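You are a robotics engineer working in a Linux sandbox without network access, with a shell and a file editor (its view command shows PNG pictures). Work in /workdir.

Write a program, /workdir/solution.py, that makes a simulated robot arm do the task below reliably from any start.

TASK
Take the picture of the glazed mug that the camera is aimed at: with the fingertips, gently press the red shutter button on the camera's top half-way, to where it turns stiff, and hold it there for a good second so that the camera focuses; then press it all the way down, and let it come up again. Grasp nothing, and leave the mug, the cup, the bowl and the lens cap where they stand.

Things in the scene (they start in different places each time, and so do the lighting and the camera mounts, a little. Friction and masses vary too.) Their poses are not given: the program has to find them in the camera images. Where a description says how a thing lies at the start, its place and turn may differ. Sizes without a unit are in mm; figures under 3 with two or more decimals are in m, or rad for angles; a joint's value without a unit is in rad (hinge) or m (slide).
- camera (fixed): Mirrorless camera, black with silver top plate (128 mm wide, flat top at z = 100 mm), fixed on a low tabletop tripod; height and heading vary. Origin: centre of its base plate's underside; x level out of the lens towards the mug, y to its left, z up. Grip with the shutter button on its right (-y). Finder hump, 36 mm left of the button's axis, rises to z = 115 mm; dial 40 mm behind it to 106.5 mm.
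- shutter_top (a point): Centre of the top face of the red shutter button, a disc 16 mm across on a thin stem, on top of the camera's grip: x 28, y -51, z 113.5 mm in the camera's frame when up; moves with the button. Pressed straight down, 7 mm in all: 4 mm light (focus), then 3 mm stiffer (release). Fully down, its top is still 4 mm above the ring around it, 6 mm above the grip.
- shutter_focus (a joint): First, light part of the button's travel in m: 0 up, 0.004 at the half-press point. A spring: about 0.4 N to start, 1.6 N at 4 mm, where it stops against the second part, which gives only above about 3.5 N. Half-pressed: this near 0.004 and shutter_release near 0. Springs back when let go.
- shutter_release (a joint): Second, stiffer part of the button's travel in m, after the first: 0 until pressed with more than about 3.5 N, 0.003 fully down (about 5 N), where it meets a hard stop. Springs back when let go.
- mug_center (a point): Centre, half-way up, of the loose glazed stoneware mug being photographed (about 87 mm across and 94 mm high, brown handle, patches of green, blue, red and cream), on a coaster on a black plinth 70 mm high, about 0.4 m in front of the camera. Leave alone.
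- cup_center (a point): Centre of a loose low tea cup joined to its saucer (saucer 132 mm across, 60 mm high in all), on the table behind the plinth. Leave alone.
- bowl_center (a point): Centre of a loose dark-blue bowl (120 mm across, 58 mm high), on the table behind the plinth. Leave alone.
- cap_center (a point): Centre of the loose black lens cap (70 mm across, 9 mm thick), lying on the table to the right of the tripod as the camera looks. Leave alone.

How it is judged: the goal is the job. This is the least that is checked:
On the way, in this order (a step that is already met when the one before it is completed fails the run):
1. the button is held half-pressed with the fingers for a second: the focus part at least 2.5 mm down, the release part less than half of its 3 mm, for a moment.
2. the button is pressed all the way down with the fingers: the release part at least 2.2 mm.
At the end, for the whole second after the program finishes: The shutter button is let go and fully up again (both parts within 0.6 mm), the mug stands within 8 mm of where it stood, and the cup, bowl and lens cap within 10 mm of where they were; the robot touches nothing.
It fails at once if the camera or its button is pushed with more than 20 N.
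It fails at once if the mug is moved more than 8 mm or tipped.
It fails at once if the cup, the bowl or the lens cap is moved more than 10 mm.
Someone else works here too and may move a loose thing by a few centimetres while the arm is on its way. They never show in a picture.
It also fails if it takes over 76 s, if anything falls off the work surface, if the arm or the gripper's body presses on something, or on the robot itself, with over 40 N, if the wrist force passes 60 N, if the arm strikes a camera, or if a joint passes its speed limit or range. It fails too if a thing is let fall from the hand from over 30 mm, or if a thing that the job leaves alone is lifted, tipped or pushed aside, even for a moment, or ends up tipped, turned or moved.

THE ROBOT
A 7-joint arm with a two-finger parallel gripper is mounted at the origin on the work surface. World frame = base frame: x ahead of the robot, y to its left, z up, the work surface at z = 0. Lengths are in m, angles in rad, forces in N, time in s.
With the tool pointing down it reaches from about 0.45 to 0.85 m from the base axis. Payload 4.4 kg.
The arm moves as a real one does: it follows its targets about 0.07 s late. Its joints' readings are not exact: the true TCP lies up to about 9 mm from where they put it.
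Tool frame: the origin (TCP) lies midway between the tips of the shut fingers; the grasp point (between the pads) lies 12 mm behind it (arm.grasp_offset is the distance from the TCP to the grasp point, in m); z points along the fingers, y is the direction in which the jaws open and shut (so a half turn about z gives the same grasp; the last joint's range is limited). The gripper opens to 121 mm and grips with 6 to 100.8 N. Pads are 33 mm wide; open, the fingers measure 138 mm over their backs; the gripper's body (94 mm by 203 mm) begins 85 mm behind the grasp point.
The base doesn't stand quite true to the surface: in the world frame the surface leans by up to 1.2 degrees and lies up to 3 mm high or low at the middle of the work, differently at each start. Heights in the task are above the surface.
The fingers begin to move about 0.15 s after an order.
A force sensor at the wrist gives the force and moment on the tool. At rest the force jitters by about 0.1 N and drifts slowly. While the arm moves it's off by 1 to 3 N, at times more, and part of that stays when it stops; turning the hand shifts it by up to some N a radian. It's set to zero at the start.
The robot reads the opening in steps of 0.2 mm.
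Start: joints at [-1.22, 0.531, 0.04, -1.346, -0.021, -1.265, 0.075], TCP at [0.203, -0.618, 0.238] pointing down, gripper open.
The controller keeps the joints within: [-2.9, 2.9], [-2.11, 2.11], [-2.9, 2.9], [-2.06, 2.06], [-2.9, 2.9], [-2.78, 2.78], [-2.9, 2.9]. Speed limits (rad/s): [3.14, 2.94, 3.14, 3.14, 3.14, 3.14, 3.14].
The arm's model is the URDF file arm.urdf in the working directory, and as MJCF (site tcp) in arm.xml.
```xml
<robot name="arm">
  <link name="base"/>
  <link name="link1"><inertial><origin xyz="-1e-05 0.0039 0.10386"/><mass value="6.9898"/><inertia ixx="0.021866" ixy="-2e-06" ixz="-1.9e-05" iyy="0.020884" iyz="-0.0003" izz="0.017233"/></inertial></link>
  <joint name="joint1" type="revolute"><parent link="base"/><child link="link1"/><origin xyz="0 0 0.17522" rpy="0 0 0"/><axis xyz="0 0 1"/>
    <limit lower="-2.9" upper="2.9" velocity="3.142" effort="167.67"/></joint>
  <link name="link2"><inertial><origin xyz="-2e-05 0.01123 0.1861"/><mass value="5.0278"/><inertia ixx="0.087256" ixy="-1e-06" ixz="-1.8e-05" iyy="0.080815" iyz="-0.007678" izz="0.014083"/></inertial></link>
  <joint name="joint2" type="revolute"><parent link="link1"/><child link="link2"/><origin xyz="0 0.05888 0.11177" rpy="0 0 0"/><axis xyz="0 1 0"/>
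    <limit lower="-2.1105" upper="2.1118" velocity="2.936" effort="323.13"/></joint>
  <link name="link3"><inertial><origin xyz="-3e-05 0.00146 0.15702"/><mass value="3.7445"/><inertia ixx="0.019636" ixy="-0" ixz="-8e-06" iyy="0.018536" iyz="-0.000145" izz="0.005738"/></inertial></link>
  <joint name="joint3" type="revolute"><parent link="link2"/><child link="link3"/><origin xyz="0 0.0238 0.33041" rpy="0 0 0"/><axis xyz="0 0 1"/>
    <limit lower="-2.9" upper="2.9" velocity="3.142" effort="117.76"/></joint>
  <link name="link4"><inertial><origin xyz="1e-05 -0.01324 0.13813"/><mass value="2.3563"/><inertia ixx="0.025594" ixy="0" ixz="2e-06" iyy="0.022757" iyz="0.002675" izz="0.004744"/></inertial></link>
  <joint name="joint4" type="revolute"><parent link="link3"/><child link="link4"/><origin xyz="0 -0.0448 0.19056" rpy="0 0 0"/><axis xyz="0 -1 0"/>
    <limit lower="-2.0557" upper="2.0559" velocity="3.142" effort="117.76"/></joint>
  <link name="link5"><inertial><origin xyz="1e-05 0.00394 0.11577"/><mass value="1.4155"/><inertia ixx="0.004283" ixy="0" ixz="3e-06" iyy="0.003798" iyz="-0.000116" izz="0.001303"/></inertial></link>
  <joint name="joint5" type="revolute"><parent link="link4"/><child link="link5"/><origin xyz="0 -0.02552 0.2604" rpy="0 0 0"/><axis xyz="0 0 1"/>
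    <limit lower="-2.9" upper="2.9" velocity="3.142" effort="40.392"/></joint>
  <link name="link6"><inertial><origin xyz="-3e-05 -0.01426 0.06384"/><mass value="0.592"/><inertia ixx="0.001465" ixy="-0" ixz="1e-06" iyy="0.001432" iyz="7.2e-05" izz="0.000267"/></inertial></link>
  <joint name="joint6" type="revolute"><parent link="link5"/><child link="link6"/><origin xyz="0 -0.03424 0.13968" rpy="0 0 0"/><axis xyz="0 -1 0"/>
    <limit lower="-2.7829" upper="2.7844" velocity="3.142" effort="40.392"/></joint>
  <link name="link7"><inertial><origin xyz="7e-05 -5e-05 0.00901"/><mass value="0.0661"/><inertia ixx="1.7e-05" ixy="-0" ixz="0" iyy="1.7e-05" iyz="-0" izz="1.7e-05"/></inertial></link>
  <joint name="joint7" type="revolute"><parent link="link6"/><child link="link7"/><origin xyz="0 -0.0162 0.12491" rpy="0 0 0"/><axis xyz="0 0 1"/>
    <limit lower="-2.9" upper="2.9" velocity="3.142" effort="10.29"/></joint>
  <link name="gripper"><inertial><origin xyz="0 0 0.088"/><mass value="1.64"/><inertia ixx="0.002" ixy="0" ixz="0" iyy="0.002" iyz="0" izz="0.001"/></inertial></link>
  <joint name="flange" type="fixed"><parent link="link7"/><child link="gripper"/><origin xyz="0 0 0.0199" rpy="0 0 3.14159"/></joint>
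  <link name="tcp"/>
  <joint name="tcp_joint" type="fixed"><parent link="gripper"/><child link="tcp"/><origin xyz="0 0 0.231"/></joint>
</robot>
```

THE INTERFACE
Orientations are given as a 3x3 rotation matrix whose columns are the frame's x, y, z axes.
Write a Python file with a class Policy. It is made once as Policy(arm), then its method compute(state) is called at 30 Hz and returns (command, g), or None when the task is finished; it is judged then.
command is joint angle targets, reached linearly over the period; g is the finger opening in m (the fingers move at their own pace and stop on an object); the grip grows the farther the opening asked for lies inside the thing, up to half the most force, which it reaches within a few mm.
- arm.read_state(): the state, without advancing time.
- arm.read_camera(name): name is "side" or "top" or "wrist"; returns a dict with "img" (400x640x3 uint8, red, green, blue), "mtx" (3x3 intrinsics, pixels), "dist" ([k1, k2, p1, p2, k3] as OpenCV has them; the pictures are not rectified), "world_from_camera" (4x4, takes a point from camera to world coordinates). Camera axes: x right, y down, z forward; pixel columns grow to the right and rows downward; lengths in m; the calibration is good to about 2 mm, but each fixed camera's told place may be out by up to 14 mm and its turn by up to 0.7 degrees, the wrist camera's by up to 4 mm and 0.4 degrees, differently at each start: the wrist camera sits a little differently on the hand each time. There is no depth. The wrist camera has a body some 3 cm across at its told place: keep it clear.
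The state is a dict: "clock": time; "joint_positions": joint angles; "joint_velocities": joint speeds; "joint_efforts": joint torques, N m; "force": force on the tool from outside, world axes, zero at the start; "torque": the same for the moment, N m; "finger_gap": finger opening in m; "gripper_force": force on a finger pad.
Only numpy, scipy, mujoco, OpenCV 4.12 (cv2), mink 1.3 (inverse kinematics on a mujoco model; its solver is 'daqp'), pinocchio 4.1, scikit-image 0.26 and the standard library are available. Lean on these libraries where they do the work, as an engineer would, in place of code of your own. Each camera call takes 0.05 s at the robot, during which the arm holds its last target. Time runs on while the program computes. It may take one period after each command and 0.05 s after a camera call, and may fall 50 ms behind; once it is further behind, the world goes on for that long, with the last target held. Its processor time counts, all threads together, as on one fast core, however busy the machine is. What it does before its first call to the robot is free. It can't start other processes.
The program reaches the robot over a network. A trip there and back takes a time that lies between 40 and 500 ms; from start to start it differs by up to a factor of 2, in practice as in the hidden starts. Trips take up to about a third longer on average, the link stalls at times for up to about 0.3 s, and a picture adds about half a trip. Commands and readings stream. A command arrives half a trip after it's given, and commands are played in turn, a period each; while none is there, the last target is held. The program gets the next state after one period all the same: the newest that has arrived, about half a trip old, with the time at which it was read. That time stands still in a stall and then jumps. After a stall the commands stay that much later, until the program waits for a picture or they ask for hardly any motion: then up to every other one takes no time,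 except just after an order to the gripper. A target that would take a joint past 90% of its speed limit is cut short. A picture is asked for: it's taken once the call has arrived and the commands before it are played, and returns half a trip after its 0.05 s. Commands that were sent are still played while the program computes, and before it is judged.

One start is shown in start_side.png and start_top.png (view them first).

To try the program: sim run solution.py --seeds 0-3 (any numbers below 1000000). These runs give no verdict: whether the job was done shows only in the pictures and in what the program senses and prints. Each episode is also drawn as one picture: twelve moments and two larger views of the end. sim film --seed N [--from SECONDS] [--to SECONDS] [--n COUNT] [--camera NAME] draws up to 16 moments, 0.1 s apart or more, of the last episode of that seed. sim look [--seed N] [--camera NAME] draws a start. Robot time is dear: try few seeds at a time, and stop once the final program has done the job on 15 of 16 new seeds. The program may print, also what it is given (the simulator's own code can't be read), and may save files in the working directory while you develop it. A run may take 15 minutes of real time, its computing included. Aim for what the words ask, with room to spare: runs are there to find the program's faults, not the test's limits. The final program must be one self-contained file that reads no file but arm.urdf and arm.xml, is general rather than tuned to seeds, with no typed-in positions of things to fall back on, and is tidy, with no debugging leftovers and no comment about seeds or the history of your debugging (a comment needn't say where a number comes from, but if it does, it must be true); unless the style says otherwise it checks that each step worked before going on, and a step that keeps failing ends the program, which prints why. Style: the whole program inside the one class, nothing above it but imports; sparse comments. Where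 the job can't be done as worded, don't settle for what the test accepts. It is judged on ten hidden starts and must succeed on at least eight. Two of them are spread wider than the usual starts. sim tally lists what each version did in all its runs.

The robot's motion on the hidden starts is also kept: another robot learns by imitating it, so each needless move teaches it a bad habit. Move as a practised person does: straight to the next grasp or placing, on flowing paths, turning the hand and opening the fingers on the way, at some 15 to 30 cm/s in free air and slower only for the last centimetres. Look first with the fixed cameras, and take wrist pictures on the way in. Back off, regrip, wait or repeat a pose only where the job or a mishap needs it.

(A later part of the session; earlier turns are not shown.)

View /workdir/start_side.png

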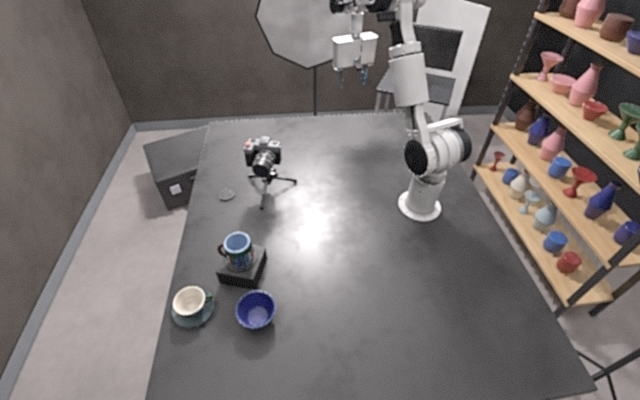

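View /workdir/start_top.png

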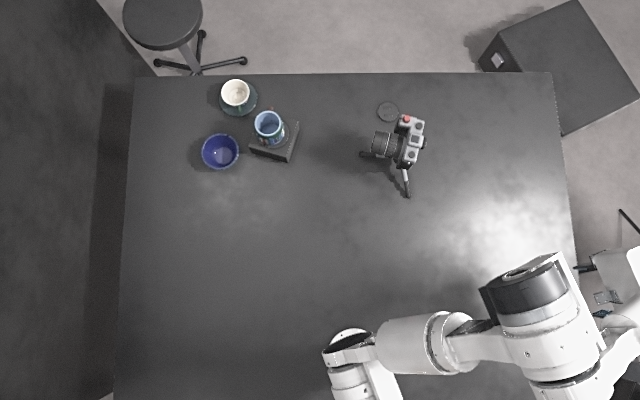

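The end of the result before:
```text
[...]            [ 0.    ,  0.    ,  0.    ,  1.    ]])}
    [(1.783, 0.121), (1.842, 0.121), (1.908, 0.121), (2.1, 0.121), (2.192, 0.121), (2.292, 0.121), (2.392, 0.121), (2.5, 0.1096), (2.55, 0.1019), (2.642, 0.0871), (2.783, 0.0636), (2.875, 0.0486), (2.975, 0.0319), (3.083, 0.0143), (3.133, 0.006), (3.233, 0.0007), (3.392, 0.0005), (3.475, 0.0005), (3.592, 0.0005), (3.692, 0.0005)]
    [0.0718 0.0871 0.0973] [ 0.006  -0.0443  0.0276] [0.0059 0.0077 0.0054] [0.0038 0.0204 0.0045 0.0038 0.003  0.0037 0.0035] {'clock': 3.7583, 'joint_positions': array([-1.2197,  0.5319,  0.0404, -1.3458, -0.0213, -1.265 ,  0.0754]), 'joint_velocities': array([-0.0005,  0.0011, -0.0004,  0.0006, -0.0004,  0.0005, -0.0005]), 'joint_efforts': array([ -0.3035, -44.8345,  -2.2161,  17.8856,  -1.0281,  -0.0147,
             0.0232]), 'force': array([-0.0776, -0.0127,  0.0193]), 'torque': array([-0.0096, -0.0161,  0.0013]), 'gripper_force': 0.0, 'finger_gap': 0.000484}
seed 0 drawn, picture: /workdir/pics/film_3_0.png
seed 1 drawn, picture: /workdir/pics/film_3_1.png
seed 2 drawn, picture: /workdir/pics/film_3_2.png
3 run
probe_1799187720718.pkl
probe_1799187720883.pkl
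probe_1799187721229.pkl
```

```bash
cd /workdir; cat > v.py <<'E'
import pickle,glob,cv2,numpy as np,mujoco
np.set_printoptions(precision=4,suppress=True)
m=mujoco.MjModel.from_xml_path('arm.xml');D=mujoco.MjData(m)
rows=[]
for f in sorted(glob.glob('data/probe*')):
    d=pickle.load(open(f,'rb'))
    D.qpos[:]=d['L'][-1]['joint_positions'];mujoco.mj_kinematics(m,D)
    T=np.eye(4);T[:3,:3]=D.site_xmat[0].reshape(3,3);T[:3,3]=D.site_xpos[0]
    X=np.linalg.inv(T)@d['shut']['world_from_camera'];print(T,X)
    p=np.linalg.inv(X)[:3,3];print(d['shut']['mtx']@p/p[2],p)
    rows.append(np.hstack([d['top']['img'],d['shut']['img'],cv2.resize(d['shut']['img'][200:310,270:380],(400,400),interpolation=cv2.INTER_CUBIC)]))
cv2.imwrite('pics/m.png',np.vstack(rows)[...,::-1])
E
python v.py
```

View /workdir/pics/m.png

```text
[[ 0.3116 -0.9502 -0.0001  0.2026]
 [-0.9502 -0.3116  0.0007 -0.6176]
 [-0.0007 -0.0001 -1.      0.238 ]
 [ 0.      0.      0.      1.    ]] [[ 0.0002 -0.9696 -0.2448  0.0806]
 [ 1.     -0.0001  0.0009  0.0065]
 [-0.0008 -0.2448  0.9696 -0.2107]
 [ 0.      0.      0.      1.    ]]
[311.21   239.5903   1.    ] [-0.0067  0.0266  0.224 ]
[[ 0.3116 -0.9502 -0.0001  0.2024]
 [-0.9502 -0.3116  0.0007 -0.6173]
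 [-0.0007 -0.0001 -1.      0.2382]
 [ 0.      0.      0.      1.    ]] [[ 0.0002 -0.9696 -0.2448  0.0806]
 [ 1.     -0.0001  0.0009  0.0065]
 [-0.0008 -0.2448  0.9696 -0.2107]
 [ 0.      0.      0.      1.    ]]
[311.2045 239.607    1.    ] [-0.0067  0.0266  0.224 ]
[[ 0.3116 -0.9502 -0.0003  0.2025]
 [-0.9502 -0.3116  0.0014 -0.6173]
 [-0.0014 -0.0001 -1.      0.2377]
 [ 0.      0.      0.      1.    ]] [[ 0.0001 -0.9696 -0.2448  0.0806]
 [ 1.     -0.0001  0.0009  0.0065]
 [-0.0009 -0.2448  0.9696 -0.2107]
 [ 0.      0.      0.      1.    ]]
[311.1856 239.5984   1.    ] [-0.0067  0.0266  0.224 ]
```

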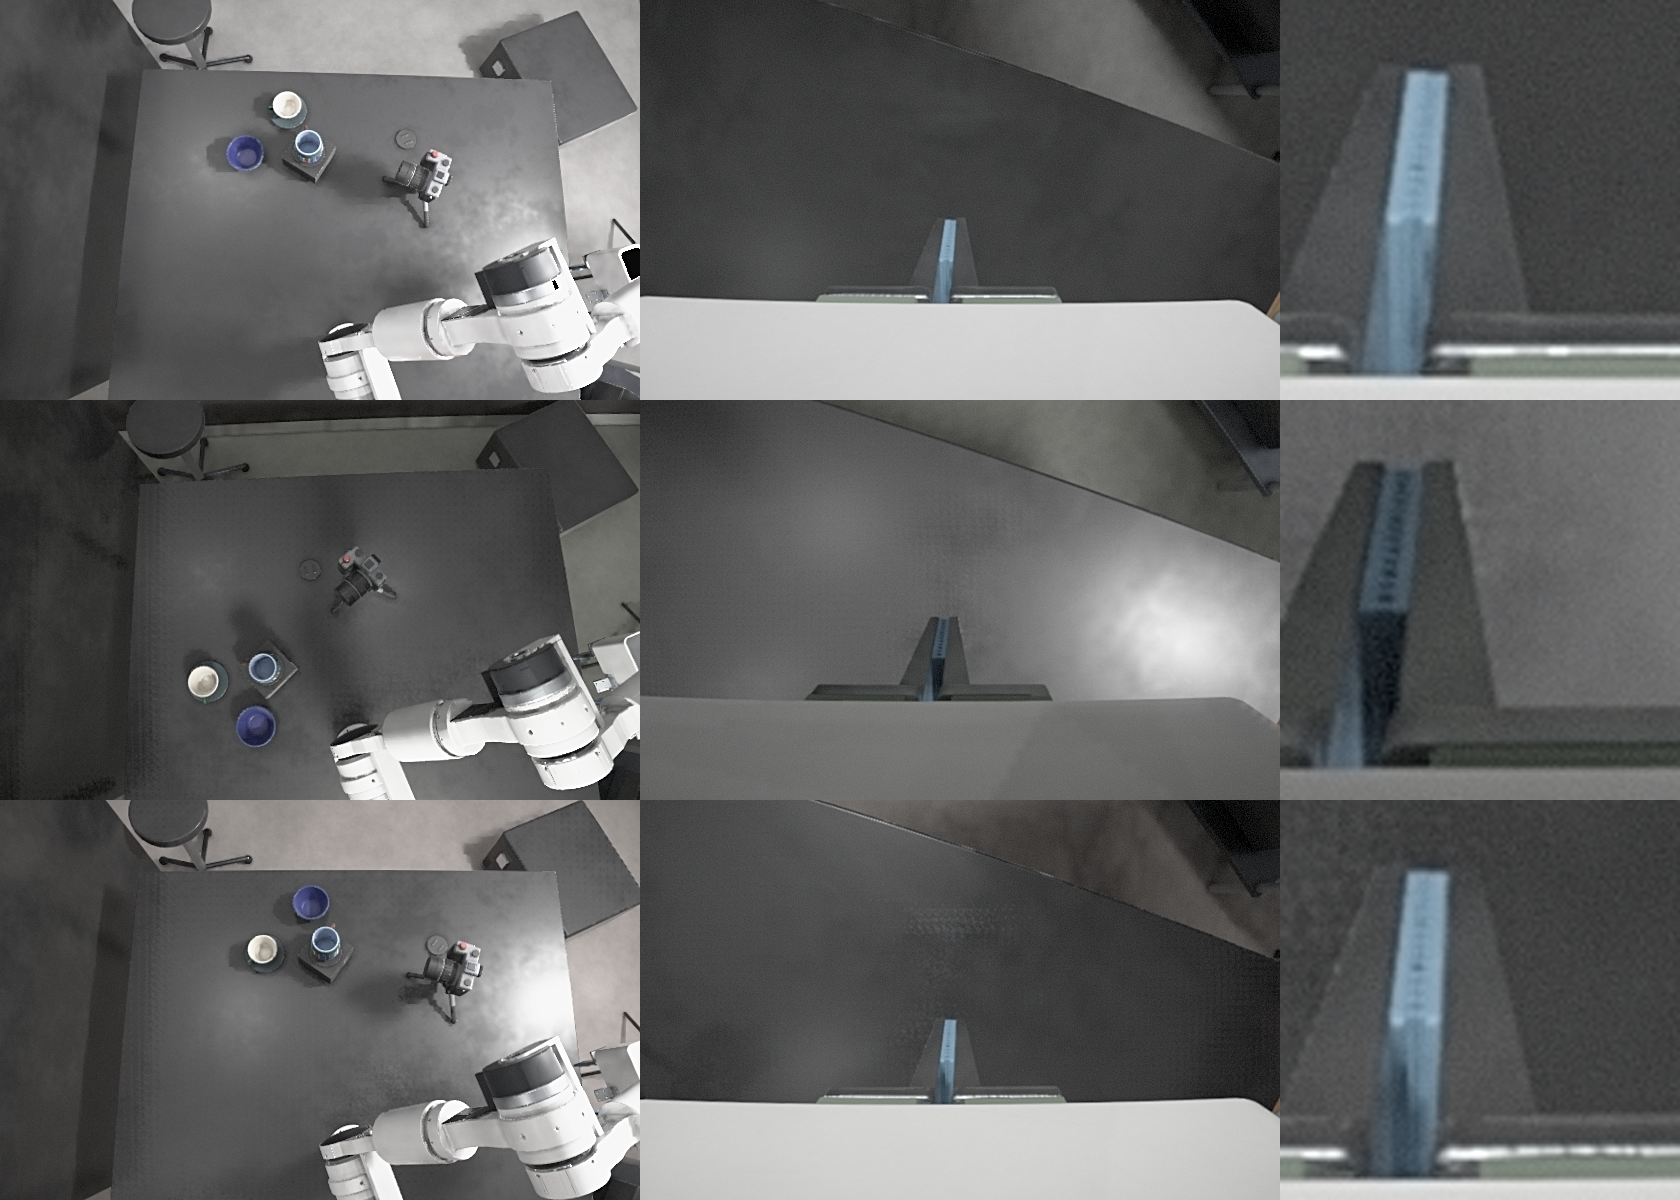

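```bash
cd /workdir; for s in $(seq 10 39); do for c in top side; do p=$(sim look --seed $s --camera $c | awk '{print $2}'); mv $p data/${c}_$s.png; done; done
cat > v.py <<'E'
import cv2,numpy as np
from skimage.feature import peak_local_max
def spots(img):
    f=cv2.GaussianBlur(img.astype(np.float32),(0,0),0.8)
    r,g,b=f.transpose(2,0,1)
    red=(r-np.maximum(g,b)-np.abs(g-b))/(r+25)
    cool=(np.maximum(g,b)-r)/(f.max(2)+25)
    out=[]
    for v,u in peak_local_max(red,min_distance=4,threshold_abs=0.08,exclude_border=12):
        out.append((red[v,u],(cool[v-12:v+13,u-12:u+13]>0.15).mean(),u,v))
    return out
for c in ('top','side'):
    T=[]
    for s in range(10,40):
        im=cv2.imread(f'data/{c}_{s}.png')
        S=[x for x in spots(im[...,::-1]) if 130<x[2]<(550 if c=='top' else 450) and 50<x[3]<375][:2]
        for k in range(2):
            if k<len(S):
                a,b,u,v=S[k];t=cv2.resize(im[v-20:v+20,u-20:u+20],(160,160),interpolation=cv2.INTER_NEAREST)
                cv2.putText(t,f'{s} {a:.2f} {b:.2f} {u},{v}',(2,12),0,.4,(0,255,255))
            else:t=np.zeros((160,160,3),np.uint8)
            T.append(t)
    cv2.imwrite(f'pics/{c}.png',np.vstack([np.hstack(T[i:i+10]) for i in range(0,60,10)]))
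E
python v.py
```

View /workdir/pics/top.png

View /workdir/pics/side.png

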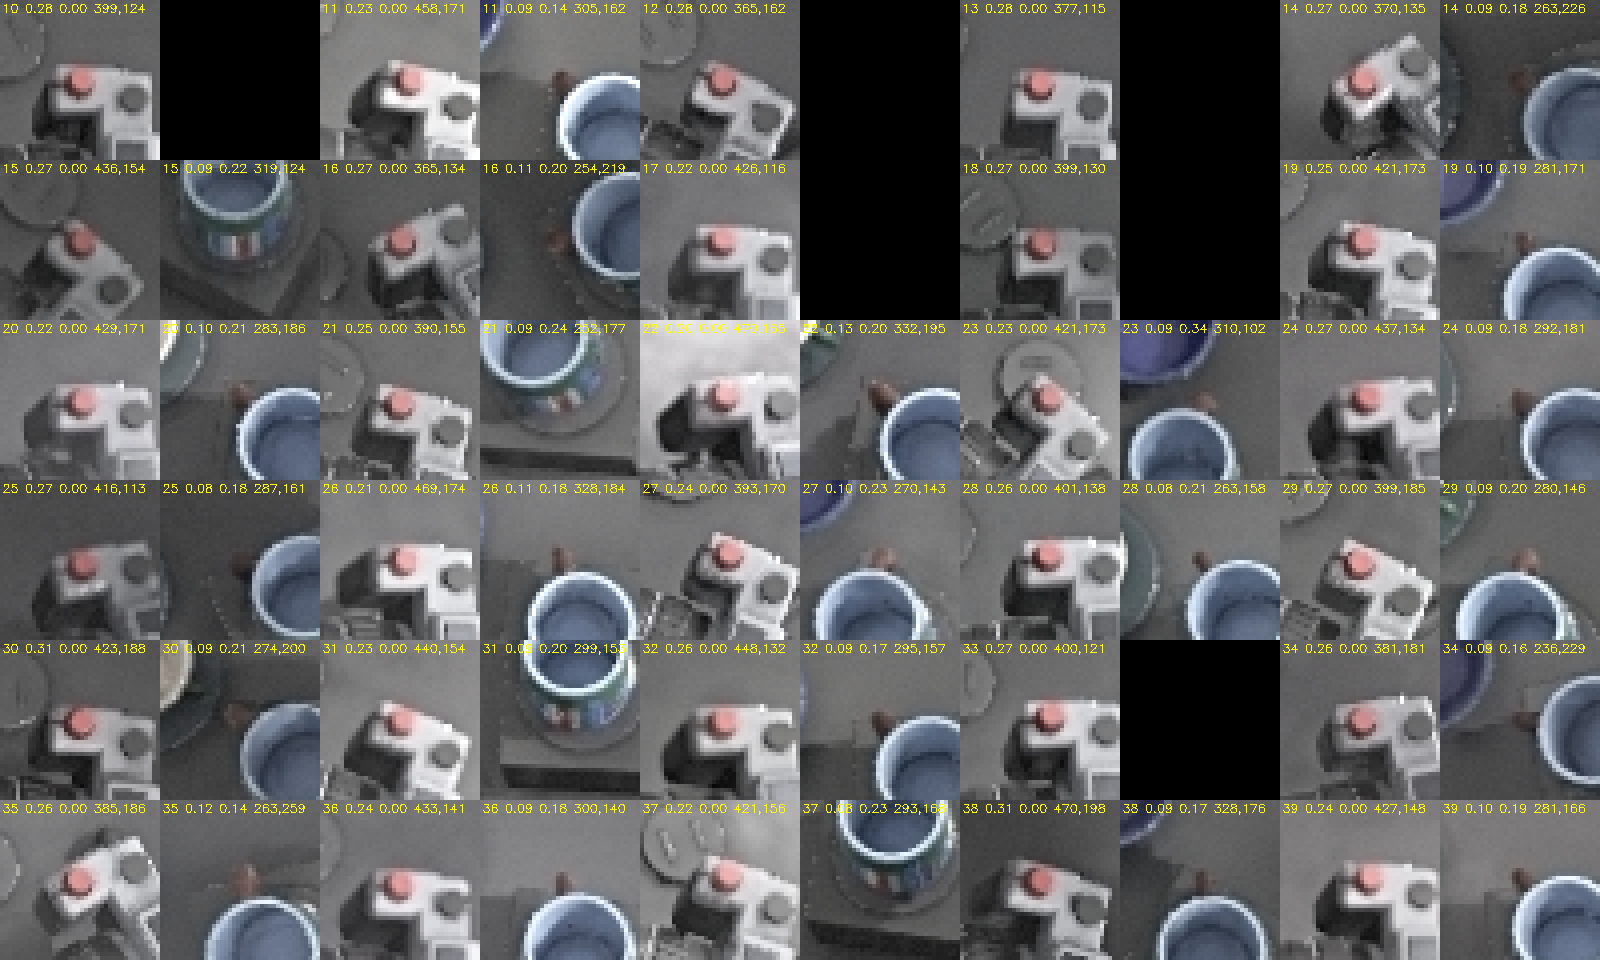

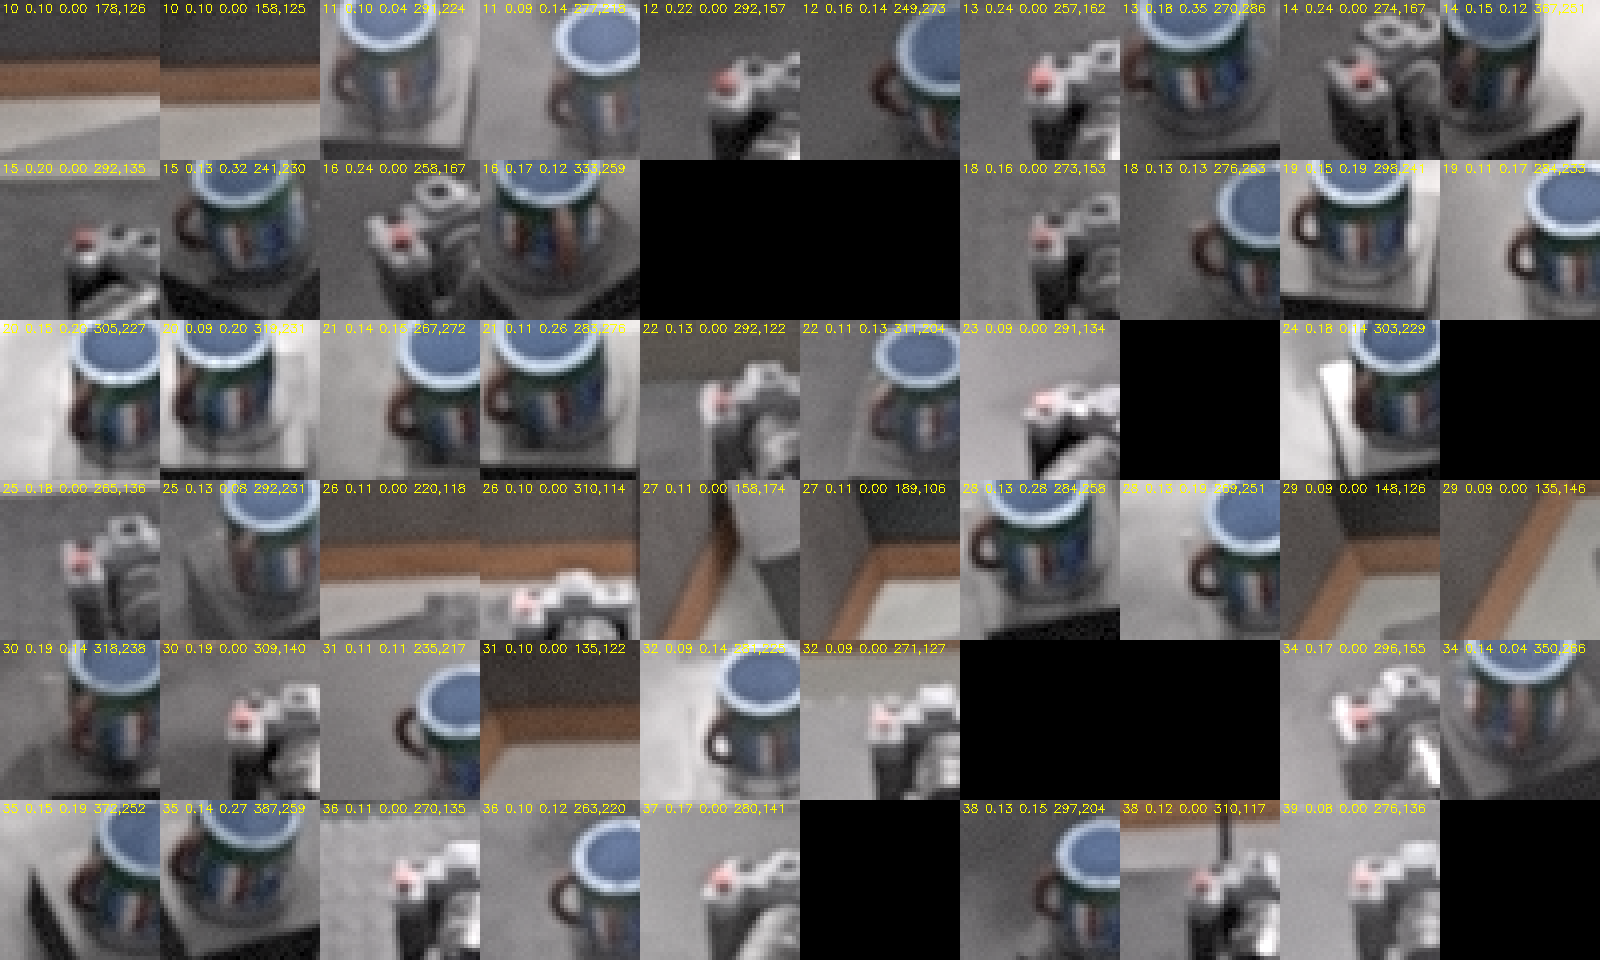

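```bash
cd /workdir; for s in $(seq 10 39); do for c in wrist; do p=$(sim look --seed $s --camera $c | awk '{print $2}'); mv $p data/${c}_$s.png; done; done
cat > v.py <<'E'
import cv2,numpy as np
from skimage.feature import peak_local_max
def spots(img):
    f=img.astype(np.float32)
    r,g,b=f.transpose(2,0,1)
    red=cv2.GaussianBlur(r-1.5*g+0.5*b,(0,0),1.0)
    red=cv2.GaussianBlur(r-g,(0,0),1.0)
    ring=np.zeros((15,15),np.uint8);cv2.circle(ring,(7,7),7,1)
    red=red-cv2.dilate(red,ring)
    cool=(b-r)/(f.max(2)+25)
    out=[]
    for v,u in peak_local_max(red,min_distance=4,threshold_abs=2,exclude_border=20):
        out.append((red[v,u],(cool[v-12:v+13,u-12:u+13]>0.15).mean(),u,v))
    return out
for c in ('side',):
    T=[]
    for s in range(10,40):
        im=cv2.imread(f'data/{c}_{s}.png')
        S=[x for x in spots(im[...,::-1]) if 130<x[2]<(550 if c=='top' else 450) and 50<x[3]<195][:2]
        for k in range(2):
            if k<len(S):
                a,b,u,v=S[k];t=cv2.resize(im[v-20:v+20,u-20:u+20],(160,160),interpolation=cv2.INTER_NEAREST)
                cv2.putText(t,f'{s} {a:.1f} {b:.2f} {u},{v}',(2,12),0,.4,(0,255,255))
            else:t=np.zeros((160,160,3),np.uint8)
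            T.append(t)
    cv2.imwrite(f'pics/{c}.png',np.vstack([np.hstack(T[i:i+10]) for i in range(0,60,10)]))
P=[];T=[]
for s in range(10,40):
    im=cv2.imread(f'data/wrist_{s}.png');f=im.astype(float)
    m=((f[...,0]-f[...,2])/(f[...,0]+20)>0.15).astype(np.uint8)
    n,l,st,_=cv2.connectedComponentsWithStats(m);k=sorted(np.argsort(-st[1:,4])[:2]+1,key=lambda i:st[i,0])
    a,b=st[k];P.append([a[0]+a[2]-.5,a[1]-.5,b[0]-.5,b[1]-.5])
    if s<14:T.append(cv2.resize(im[200:310,140:480],None,fx=2.4,fy=2.4,interpolation=cv2.INTER_CUBIC))
P=np.array(P);print(np.median(P,0),P.mean(0),P.std(0),P.min(0),P.max(0),P[:,2]-P[:,0])
cv2.imwrite('pics/m.png',np.vstack([np.hstack(T[:2]),np.hstack(T[2:])]))
E
python v.py
```

View /workdir/pics/side.png

View /workdir/pics/m.png

```text
[207.5 215.5 411.  215.5] [207.9        214.6        410.73333333 215.46666667] [3.45060381 3.58096821 3.1271215  3.90284796] [199.5 206.5 404.5 207.5] [213.5 219.5 417.5 223.5] [202. 200. 205. 205. 204. 207. 205. 204. 203. 203. 204. 205. 200. 206.
 202. 204. 202. 200. 201. 204. 202. 204. 205. 203. 201. 198. 200. 200.
 203. 203.]
```

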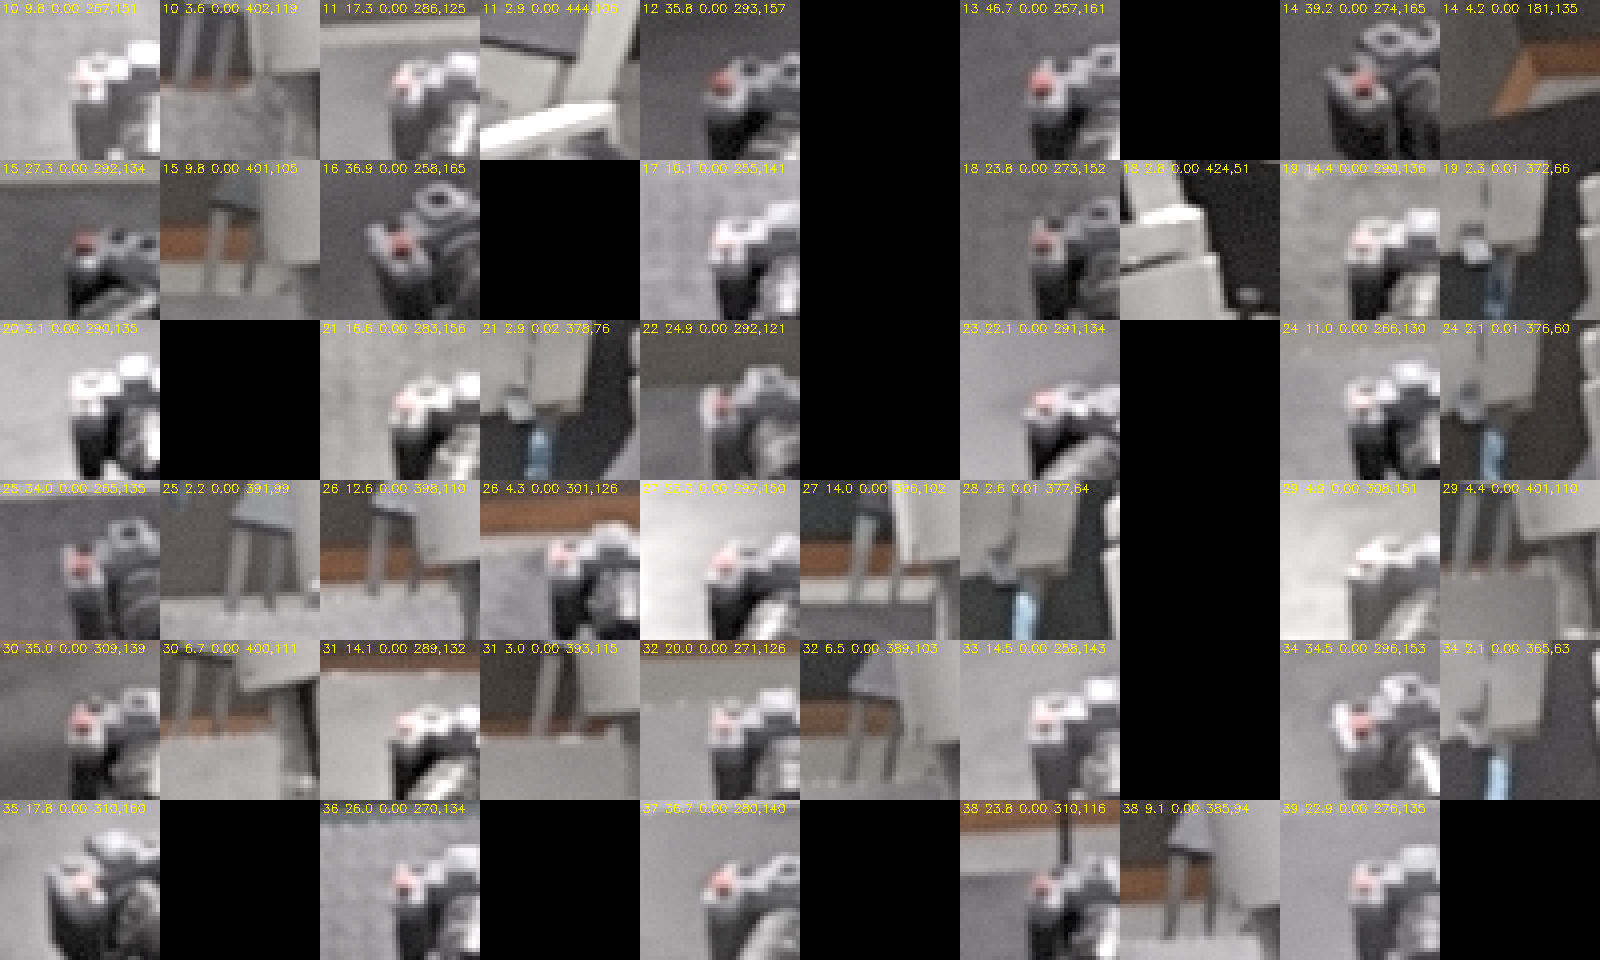

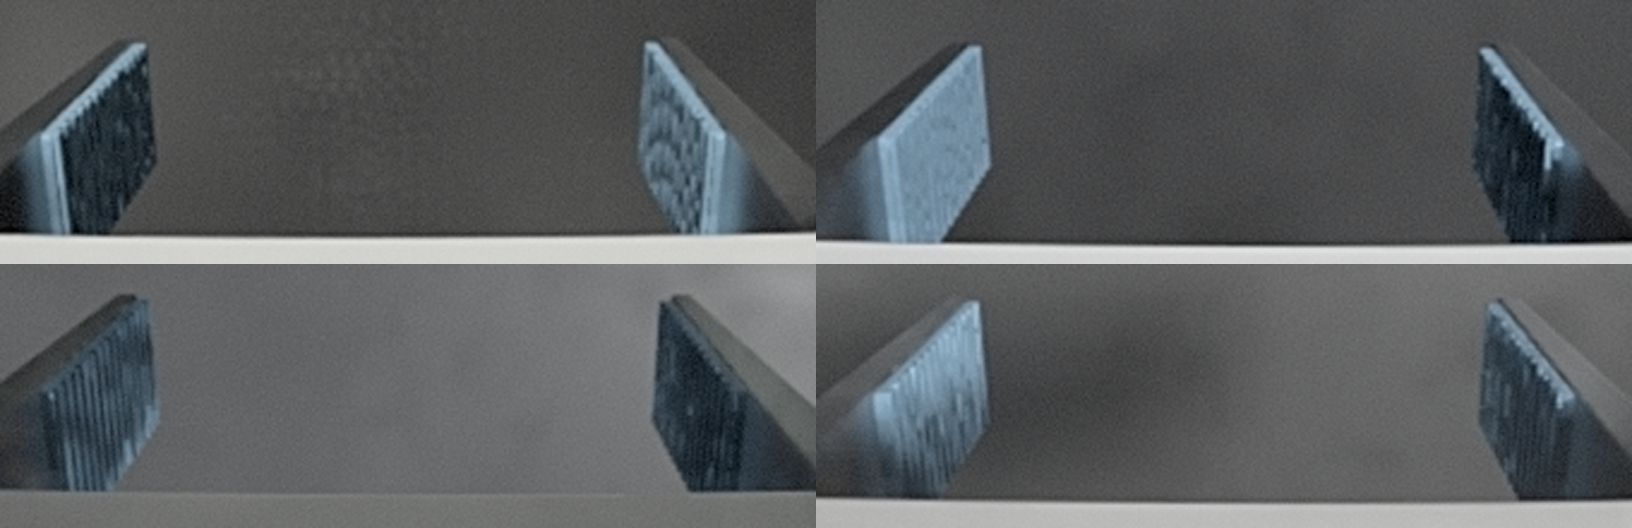

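```bash
cd /workdir; cat > base.py <<'E'
import cv2
import mink
import mujoco
import numpy as np
from scipy import ndimage
from scipy.interpolate import BPoly
from scipy.spatial.transform import Rotation
from skimage.feature import peak_local_max
from skimage.measure import CircleModel, find_contours


class Policy:
    DT = 1 / 30
    BUTTON_RADIUS = 0.008
    HEIGHTS = (0.14, 0.36)
    PAD_CORNER = np.array([0.015, 0.0, -0.001])
    VIEW = np.array([0.028, 0.0, 0.06])

    class Failure(Exception):
        pass

    def __init__(self, arm):
        self.arm = arm
        self.model = mujoco.MjModel.from_xml_path("arm.xml")
        self.sent = mink.Configuration(self.model)
        self.sensed = mink.Configuration(self.model)
        self.task = mink.FrameTask("tcp", "site", position_cost=1.0, orientation_cost=0.5)
        self.limits = [mink.ConfigurationLimit(self.model, min_distance_from_limits=0.03),
                       mink.VelocityLimit(self.model, {f"joint{i}": 2.0 for i in range(1, 8)})]
        self.script = self.run()

    def compute(self, state):
        self.state = state
        try:
            return next(self.script, None)
        except self.Failure as why:
            print("Giving up:", why)
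            return None

    def tool_pose(self, q):
        self.sensed.update(np.asarray(q))
        return self.sensed.get_transform_frame_to_world("tcp", "site").as_matrix()

    @staticmethod
    def pointing_down(yaw):
        return Rotation.from_euler("xz", [np.pi, yaw]).as_matrix()

    def command(self, position):
        self.target = np.array(position)
        turn = mink.SO3.from_matrix(self.pointing_down(self.yaw))
        self.task.set_target(mink.SE3.from_rotation_and_translation(turn, self.target))
        for _ in range(3):
            speed = mink.solve_ik(self.sent, [self.task], self.DT / 3, "daqp", damping=1e-5, limits=self.limits)
            self.sent.integrate_inplace(speed, self.DT / 3)
        return self.sent.q.copy(), 0.0

    def glide(self, points, speed, yaw=None):
        curve = BPoly(np.array([self.target, *points])[:, None], [0, 1])
        knots = np.linspace(0, 1, 200)
        arc = np.r_[0, np.cumsum(np.linalg.norm(np.diff(curve(knots), axis=0), axis=1))]
        ramp = 0.45
        count = int(max(arc[-1] / speed + ramp, 0.6) / self.DT)
        t = (np.arange(count) + 0.5) * self.DT
        pace = np.sin(np.pi / 2 * np.minimum(np.minimum(t, t[::-1]) / min(ramp, t[-1] / 2), 1)) ** 2
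        first, last = self.yaw, self.yaw if yaw is None else yaw
        for share in np.cumsum(pace) / pace.sum():
            self.yaw = first + share * (last - first)
            yield self.command(curve(np.interp(share * arc[-1], arc, knots)))

    @staticmethod
    def rays(shot, pixels):
        flat = cv2.undistortPoints(np.array(pixels, float).reshape(-1, 1, 2), shot["mtx"], shot["dist"])[:, 0]
        return np.c_[flat, np.ones(len(flat))] @ shot["world_from_camera"][:3, :3].T

    def at_height(self, shot, pixels, z):
        eye, rays = shot["world_from_camera"][:3, 3], self.rays(shot, pixels)
        return eye + rays * (z - eye[2]) / rays[:, 2:]

    @staticmethod
    def project(shot, point):
        local = np.linalg.solve(shot["world_from_camera"], np.r_[point, 1])[:3]
        return cv2.projectPoints(local[None], np.zeros(3), np.zeros(3), shot["mtx"], shot["dist"])[0].ravel()

    @staticmethod
    def red_spots(shot, reach, least):
        r, g, b = cv2.split(shot["img"].astype(np.float32))
        red = cv2.GaussianBlur(r - g, (0, 0), reach / 7)
        ring = cv2.circle(np.zeros((2 * reach + 1,) * 2, np.uint8), (reach, reach), reach, 1)
        contrast = red - cv2.dilate(red, ring)
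        blue = cv2.blur((b - r > 0.15 * (b + 25)).astype(np.float32), (3 * reach, 3 * reach))
        spots = []
        for v, u in peak_local_max(contrast, min_distance=reach, threshold_abs=least, num_peaks=60):
            if blue[v, u] < 0.08:
                patch = red[v - reach:v + reach + 1, u - reach:u + reach + 1]
                dv, du = ndimage.center_of_mass(np.maximum(patch - red[v, u] + contrast[v, u] / 2, 0))
                spots.append((contrast[v, u], np.array([u + du, v + dv]) - reach))
        return spots

    def find_from_afar(self):
        top = self.arm.read_camera("top")
        spots = [p for _, p in self.red_spots(top, 7, 12)
                 if 0.3 < np.hypot(*self.at_height(top, p, np.mean(self.HEIGHTS))[0, :2]) < 0.9]
        side = self.arm.read_camera("side")
        eye, ray = top["world_from_camera"][:3, 3], self.rays(top, spots[0])[0]
        for c, pixel in self.red_spots(side, 7, 4):
            both = np.c_[ray, -self.rays(side, pixel)[0]]
            (along, _), (miss,), *_ = np.linalg.lstsq(both, side["world_from_camera"][:3, 3] - eye, rcond=None)
            point = eye + along * ray
            if miss < 0.04 ** 2 and self.HEIGHTS[0] < point[2] < self.HEIGHTS[1]:
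                print('afar',point,c,miss**.5)
                return point
        return self.at_height(top, spots[0], self.HEIGHTS[1])[0]

    def find_from_wrist(self, guess):
        shot = self.arm.read_camera("wrist")
        eye = shot["world_from_camera"][:3, 3]
        _, pixel = self.red_spots(shot, 21, 12)[0]
        r, g, b = cv2.split(shot["img"].astype(np.float32))
        red = cv2.GaussianBlur(r - g, (0, 0), 0.7)
        u, v = np.round(pixel).astype(int)
        patch = red[v - 21:v + 22, u - 21:u + 22]
        level = (np.median(patch[16:27, 16:27]) + np.median(patch)) / 2
        edge = max(find_contours(patch, level), key=len)[:, ::-1] + (u - 21, v - 21)
        rim = self.at_height(shot, edge, guess[2])[:, :2]
        c = CircleModel.from_estimate(rim)
        p = eye + (np.r_[c.center, guess[2]] - eye) * self.BUTTON_RADIUS / c.radius
        print('wrist',p,c.residuals(rim).std())
        return p
E
cat base.py > exp.py; cat >> exp.py <<'E'
    def run(self):
        import pickle,time
        self.shots=[];L=[]
        class A:
            def read_camera(s,n,a=self.arm):
                x=a.read_camera(n);self.shots.append((n,x,a.read_state(),self.sent.q.copy()));return x
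        self.arm=A()
        for c in self.job():
            L.append((self.state,self.target.copy(),self.tool_pose(self.state['joint_positions'])[:3,3],c[0]))
            yield c
        pickle.dump((self.shots,L,self.b),open('data/exp_%.4f.pkl'%self.b[0],'wb'))
    def job(self):
        self.sent.update(np.array(self.state['joint_positions']))
        T=self.tool_pose(self.sent.q);self.target=T[:3,3];self.yaw=np.arctan2(T[1,0],T[0,0])
        b=self.find_from_afar()
        yaw=np.arctan2(b[1],b[0]);view=b-self.pointing_down(yaw)@self.VIEW
        mid=(view+self.target)/2;mid[2]=view[2]+0.05
        yield from self.glide([mid,view],0.27,yaw)
        for i in range(4): yield self.command(self.target)
        b=self.b=self.find_from_wrist(b)
        up=np.array([0,0,1.])
        yield from self.glide([b+0.035*up,b+0.014*up],0.12)
        F=[]
        for i in range(45):
            yield self.command(self.target);F.append(self.state['force'][2])
        f0=np.mean(F[-10:])
        for i in range(30): yield self.command(self.target-0.005*self.DT*up)
        for i in range(30): yield self.command(self.target)
        for i in range(500):
            yield self.command(self.target-0.0012*self.DT*up)
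            if self.state['force'][2]-f0>5.5:break
        for i in range(30): yield self.command(self.target)
        self.arm.read_camera('wrist')
        for i in range(80): yield self.command(self.target+0.004*self.DT*up)
        yield from self.glide([self.target+0.04*up],0.12)
        for i in range(30): yield self.command(self.target)
E
sim run exp.py --seeds 0-2
cat > pl.py <<'E'
import pickle,glob,sys,numpy as np,cv2
def plot(series,w=800,h=330,ylim=None,xlim=None,title=''):
    im=np.full((h,w,3),255,np.uint8)
    x0,x1=xlim or (min(s[0].min() for s in series),max(s[0].max() for s in series));y0,y1=ylim
    X=lambda x:(x-x0)/(x1-x0)*(w-40)+35;Y=lambda y:h-20-(y-y0)/(y1-y0)*(h-30)
    for y in range(int(y0),int(y1)+1,2):cv2.line(im,(35,int(Y(y))),(w,int(Y(y))),(220,)*3);cv2.putText(im,str(y),(2,int(Y(y))+4),0,.4,(0,0,0))
    for x in range(int(np.ceil(x0)),int(x1)+1):cv2.line(im,(int(X(x)),0),(int(X(x)),h-20),(220,)*3);cv2.putText(im,str(x),(int(X(x))-5,h-5),0,.35,(0,0,0))
    for x,y,c in series:cv2.polylines(im,[np.c_[X(x),np.clip(Y(y),-5,h+5)].astype(np.int32)],False,c,1,cv2.LINE_AA)
    cv2.putText(im,title,(45,15),0,.5,(0,0,0))
    return im
if __name__=='__main__':
  R=[]
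  for f in sys.argv[1:]:
    S,L,b=pickle.load(open(f,'rb'))
    t=np.array([l[0]['clock'] for l in L]);F=np.array([l[0]['force'] for l in L]);c=np.array([l[1] for l in L]);p=np.array([l[2] for l in L])
    z=(p[:,2]-b[2])*1e3
    R.append(np.hstack([plot([(t,F[:,0],(200,200,120)),(t,F[:,1],(200,150,200)),(t,F[:,2],(0,0,255)),(t,z,(255,0,0)),(t,(c[:,2]-b[2])*1e3,(0,160,0))],w=1000,ylim=(-12,16),title=f),plot([(z,F[:,2],(0,0,255))],w=700,ylim=(-4,12),xlim=(-15,15))]))
  cv2.imwrite('pics/m.png',np.vstack(R))
E
python pl.py data/exp*
```

View /workdir/pics/m.png

```text
seed 0: ran (25.03 s)
  peaks (forces smoothed over 0.04 s; joint_speed as a share of its limit): {'wrist_N': 8.41, 'joint_speed': 0.11}
  printed:
    wrist [ 0.58819415 -0.29459163  0.25020639] 3.73652789777449e-05
seed 1: ran (28.52 s)
  peaks (forces smoothed over 0.04 s; joint_speed as a share of its limit): {'wrist_N': 9.92, 'joint_speed': 0.14}
  printed:
    afar [0.54183493 0.04633421 0.26641712] 16.664679 0.01085989079919639
    wrist [0.55515974 0.0359972  0.26133149] 6.585625233207863e-05
seed 2: stopped at 5.66 s: the force at the wrist passed 60 N (5.66 s)
  peaks (forces smoothed over 0.04 s; joint_speed as a share of its limit): {'wrist_N': 66.4, 'joint_speed': 0.11}
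  printed:
    afar [ 0.59935751 -0.23424313  0.21128651] 16.237083 0.000129865242301783
    wrist [ 0.56993295 -0.21875743  0.19843865] 0.0007769767360945127
seed 0 drawn, picture: /workdir/pics/film_6_0.png
seed 1 drawn, picture: /workdir/pics/film_6_1.png
seed 2 drawn, picture: /workdir/pics/film_6_2.png
3 run
```

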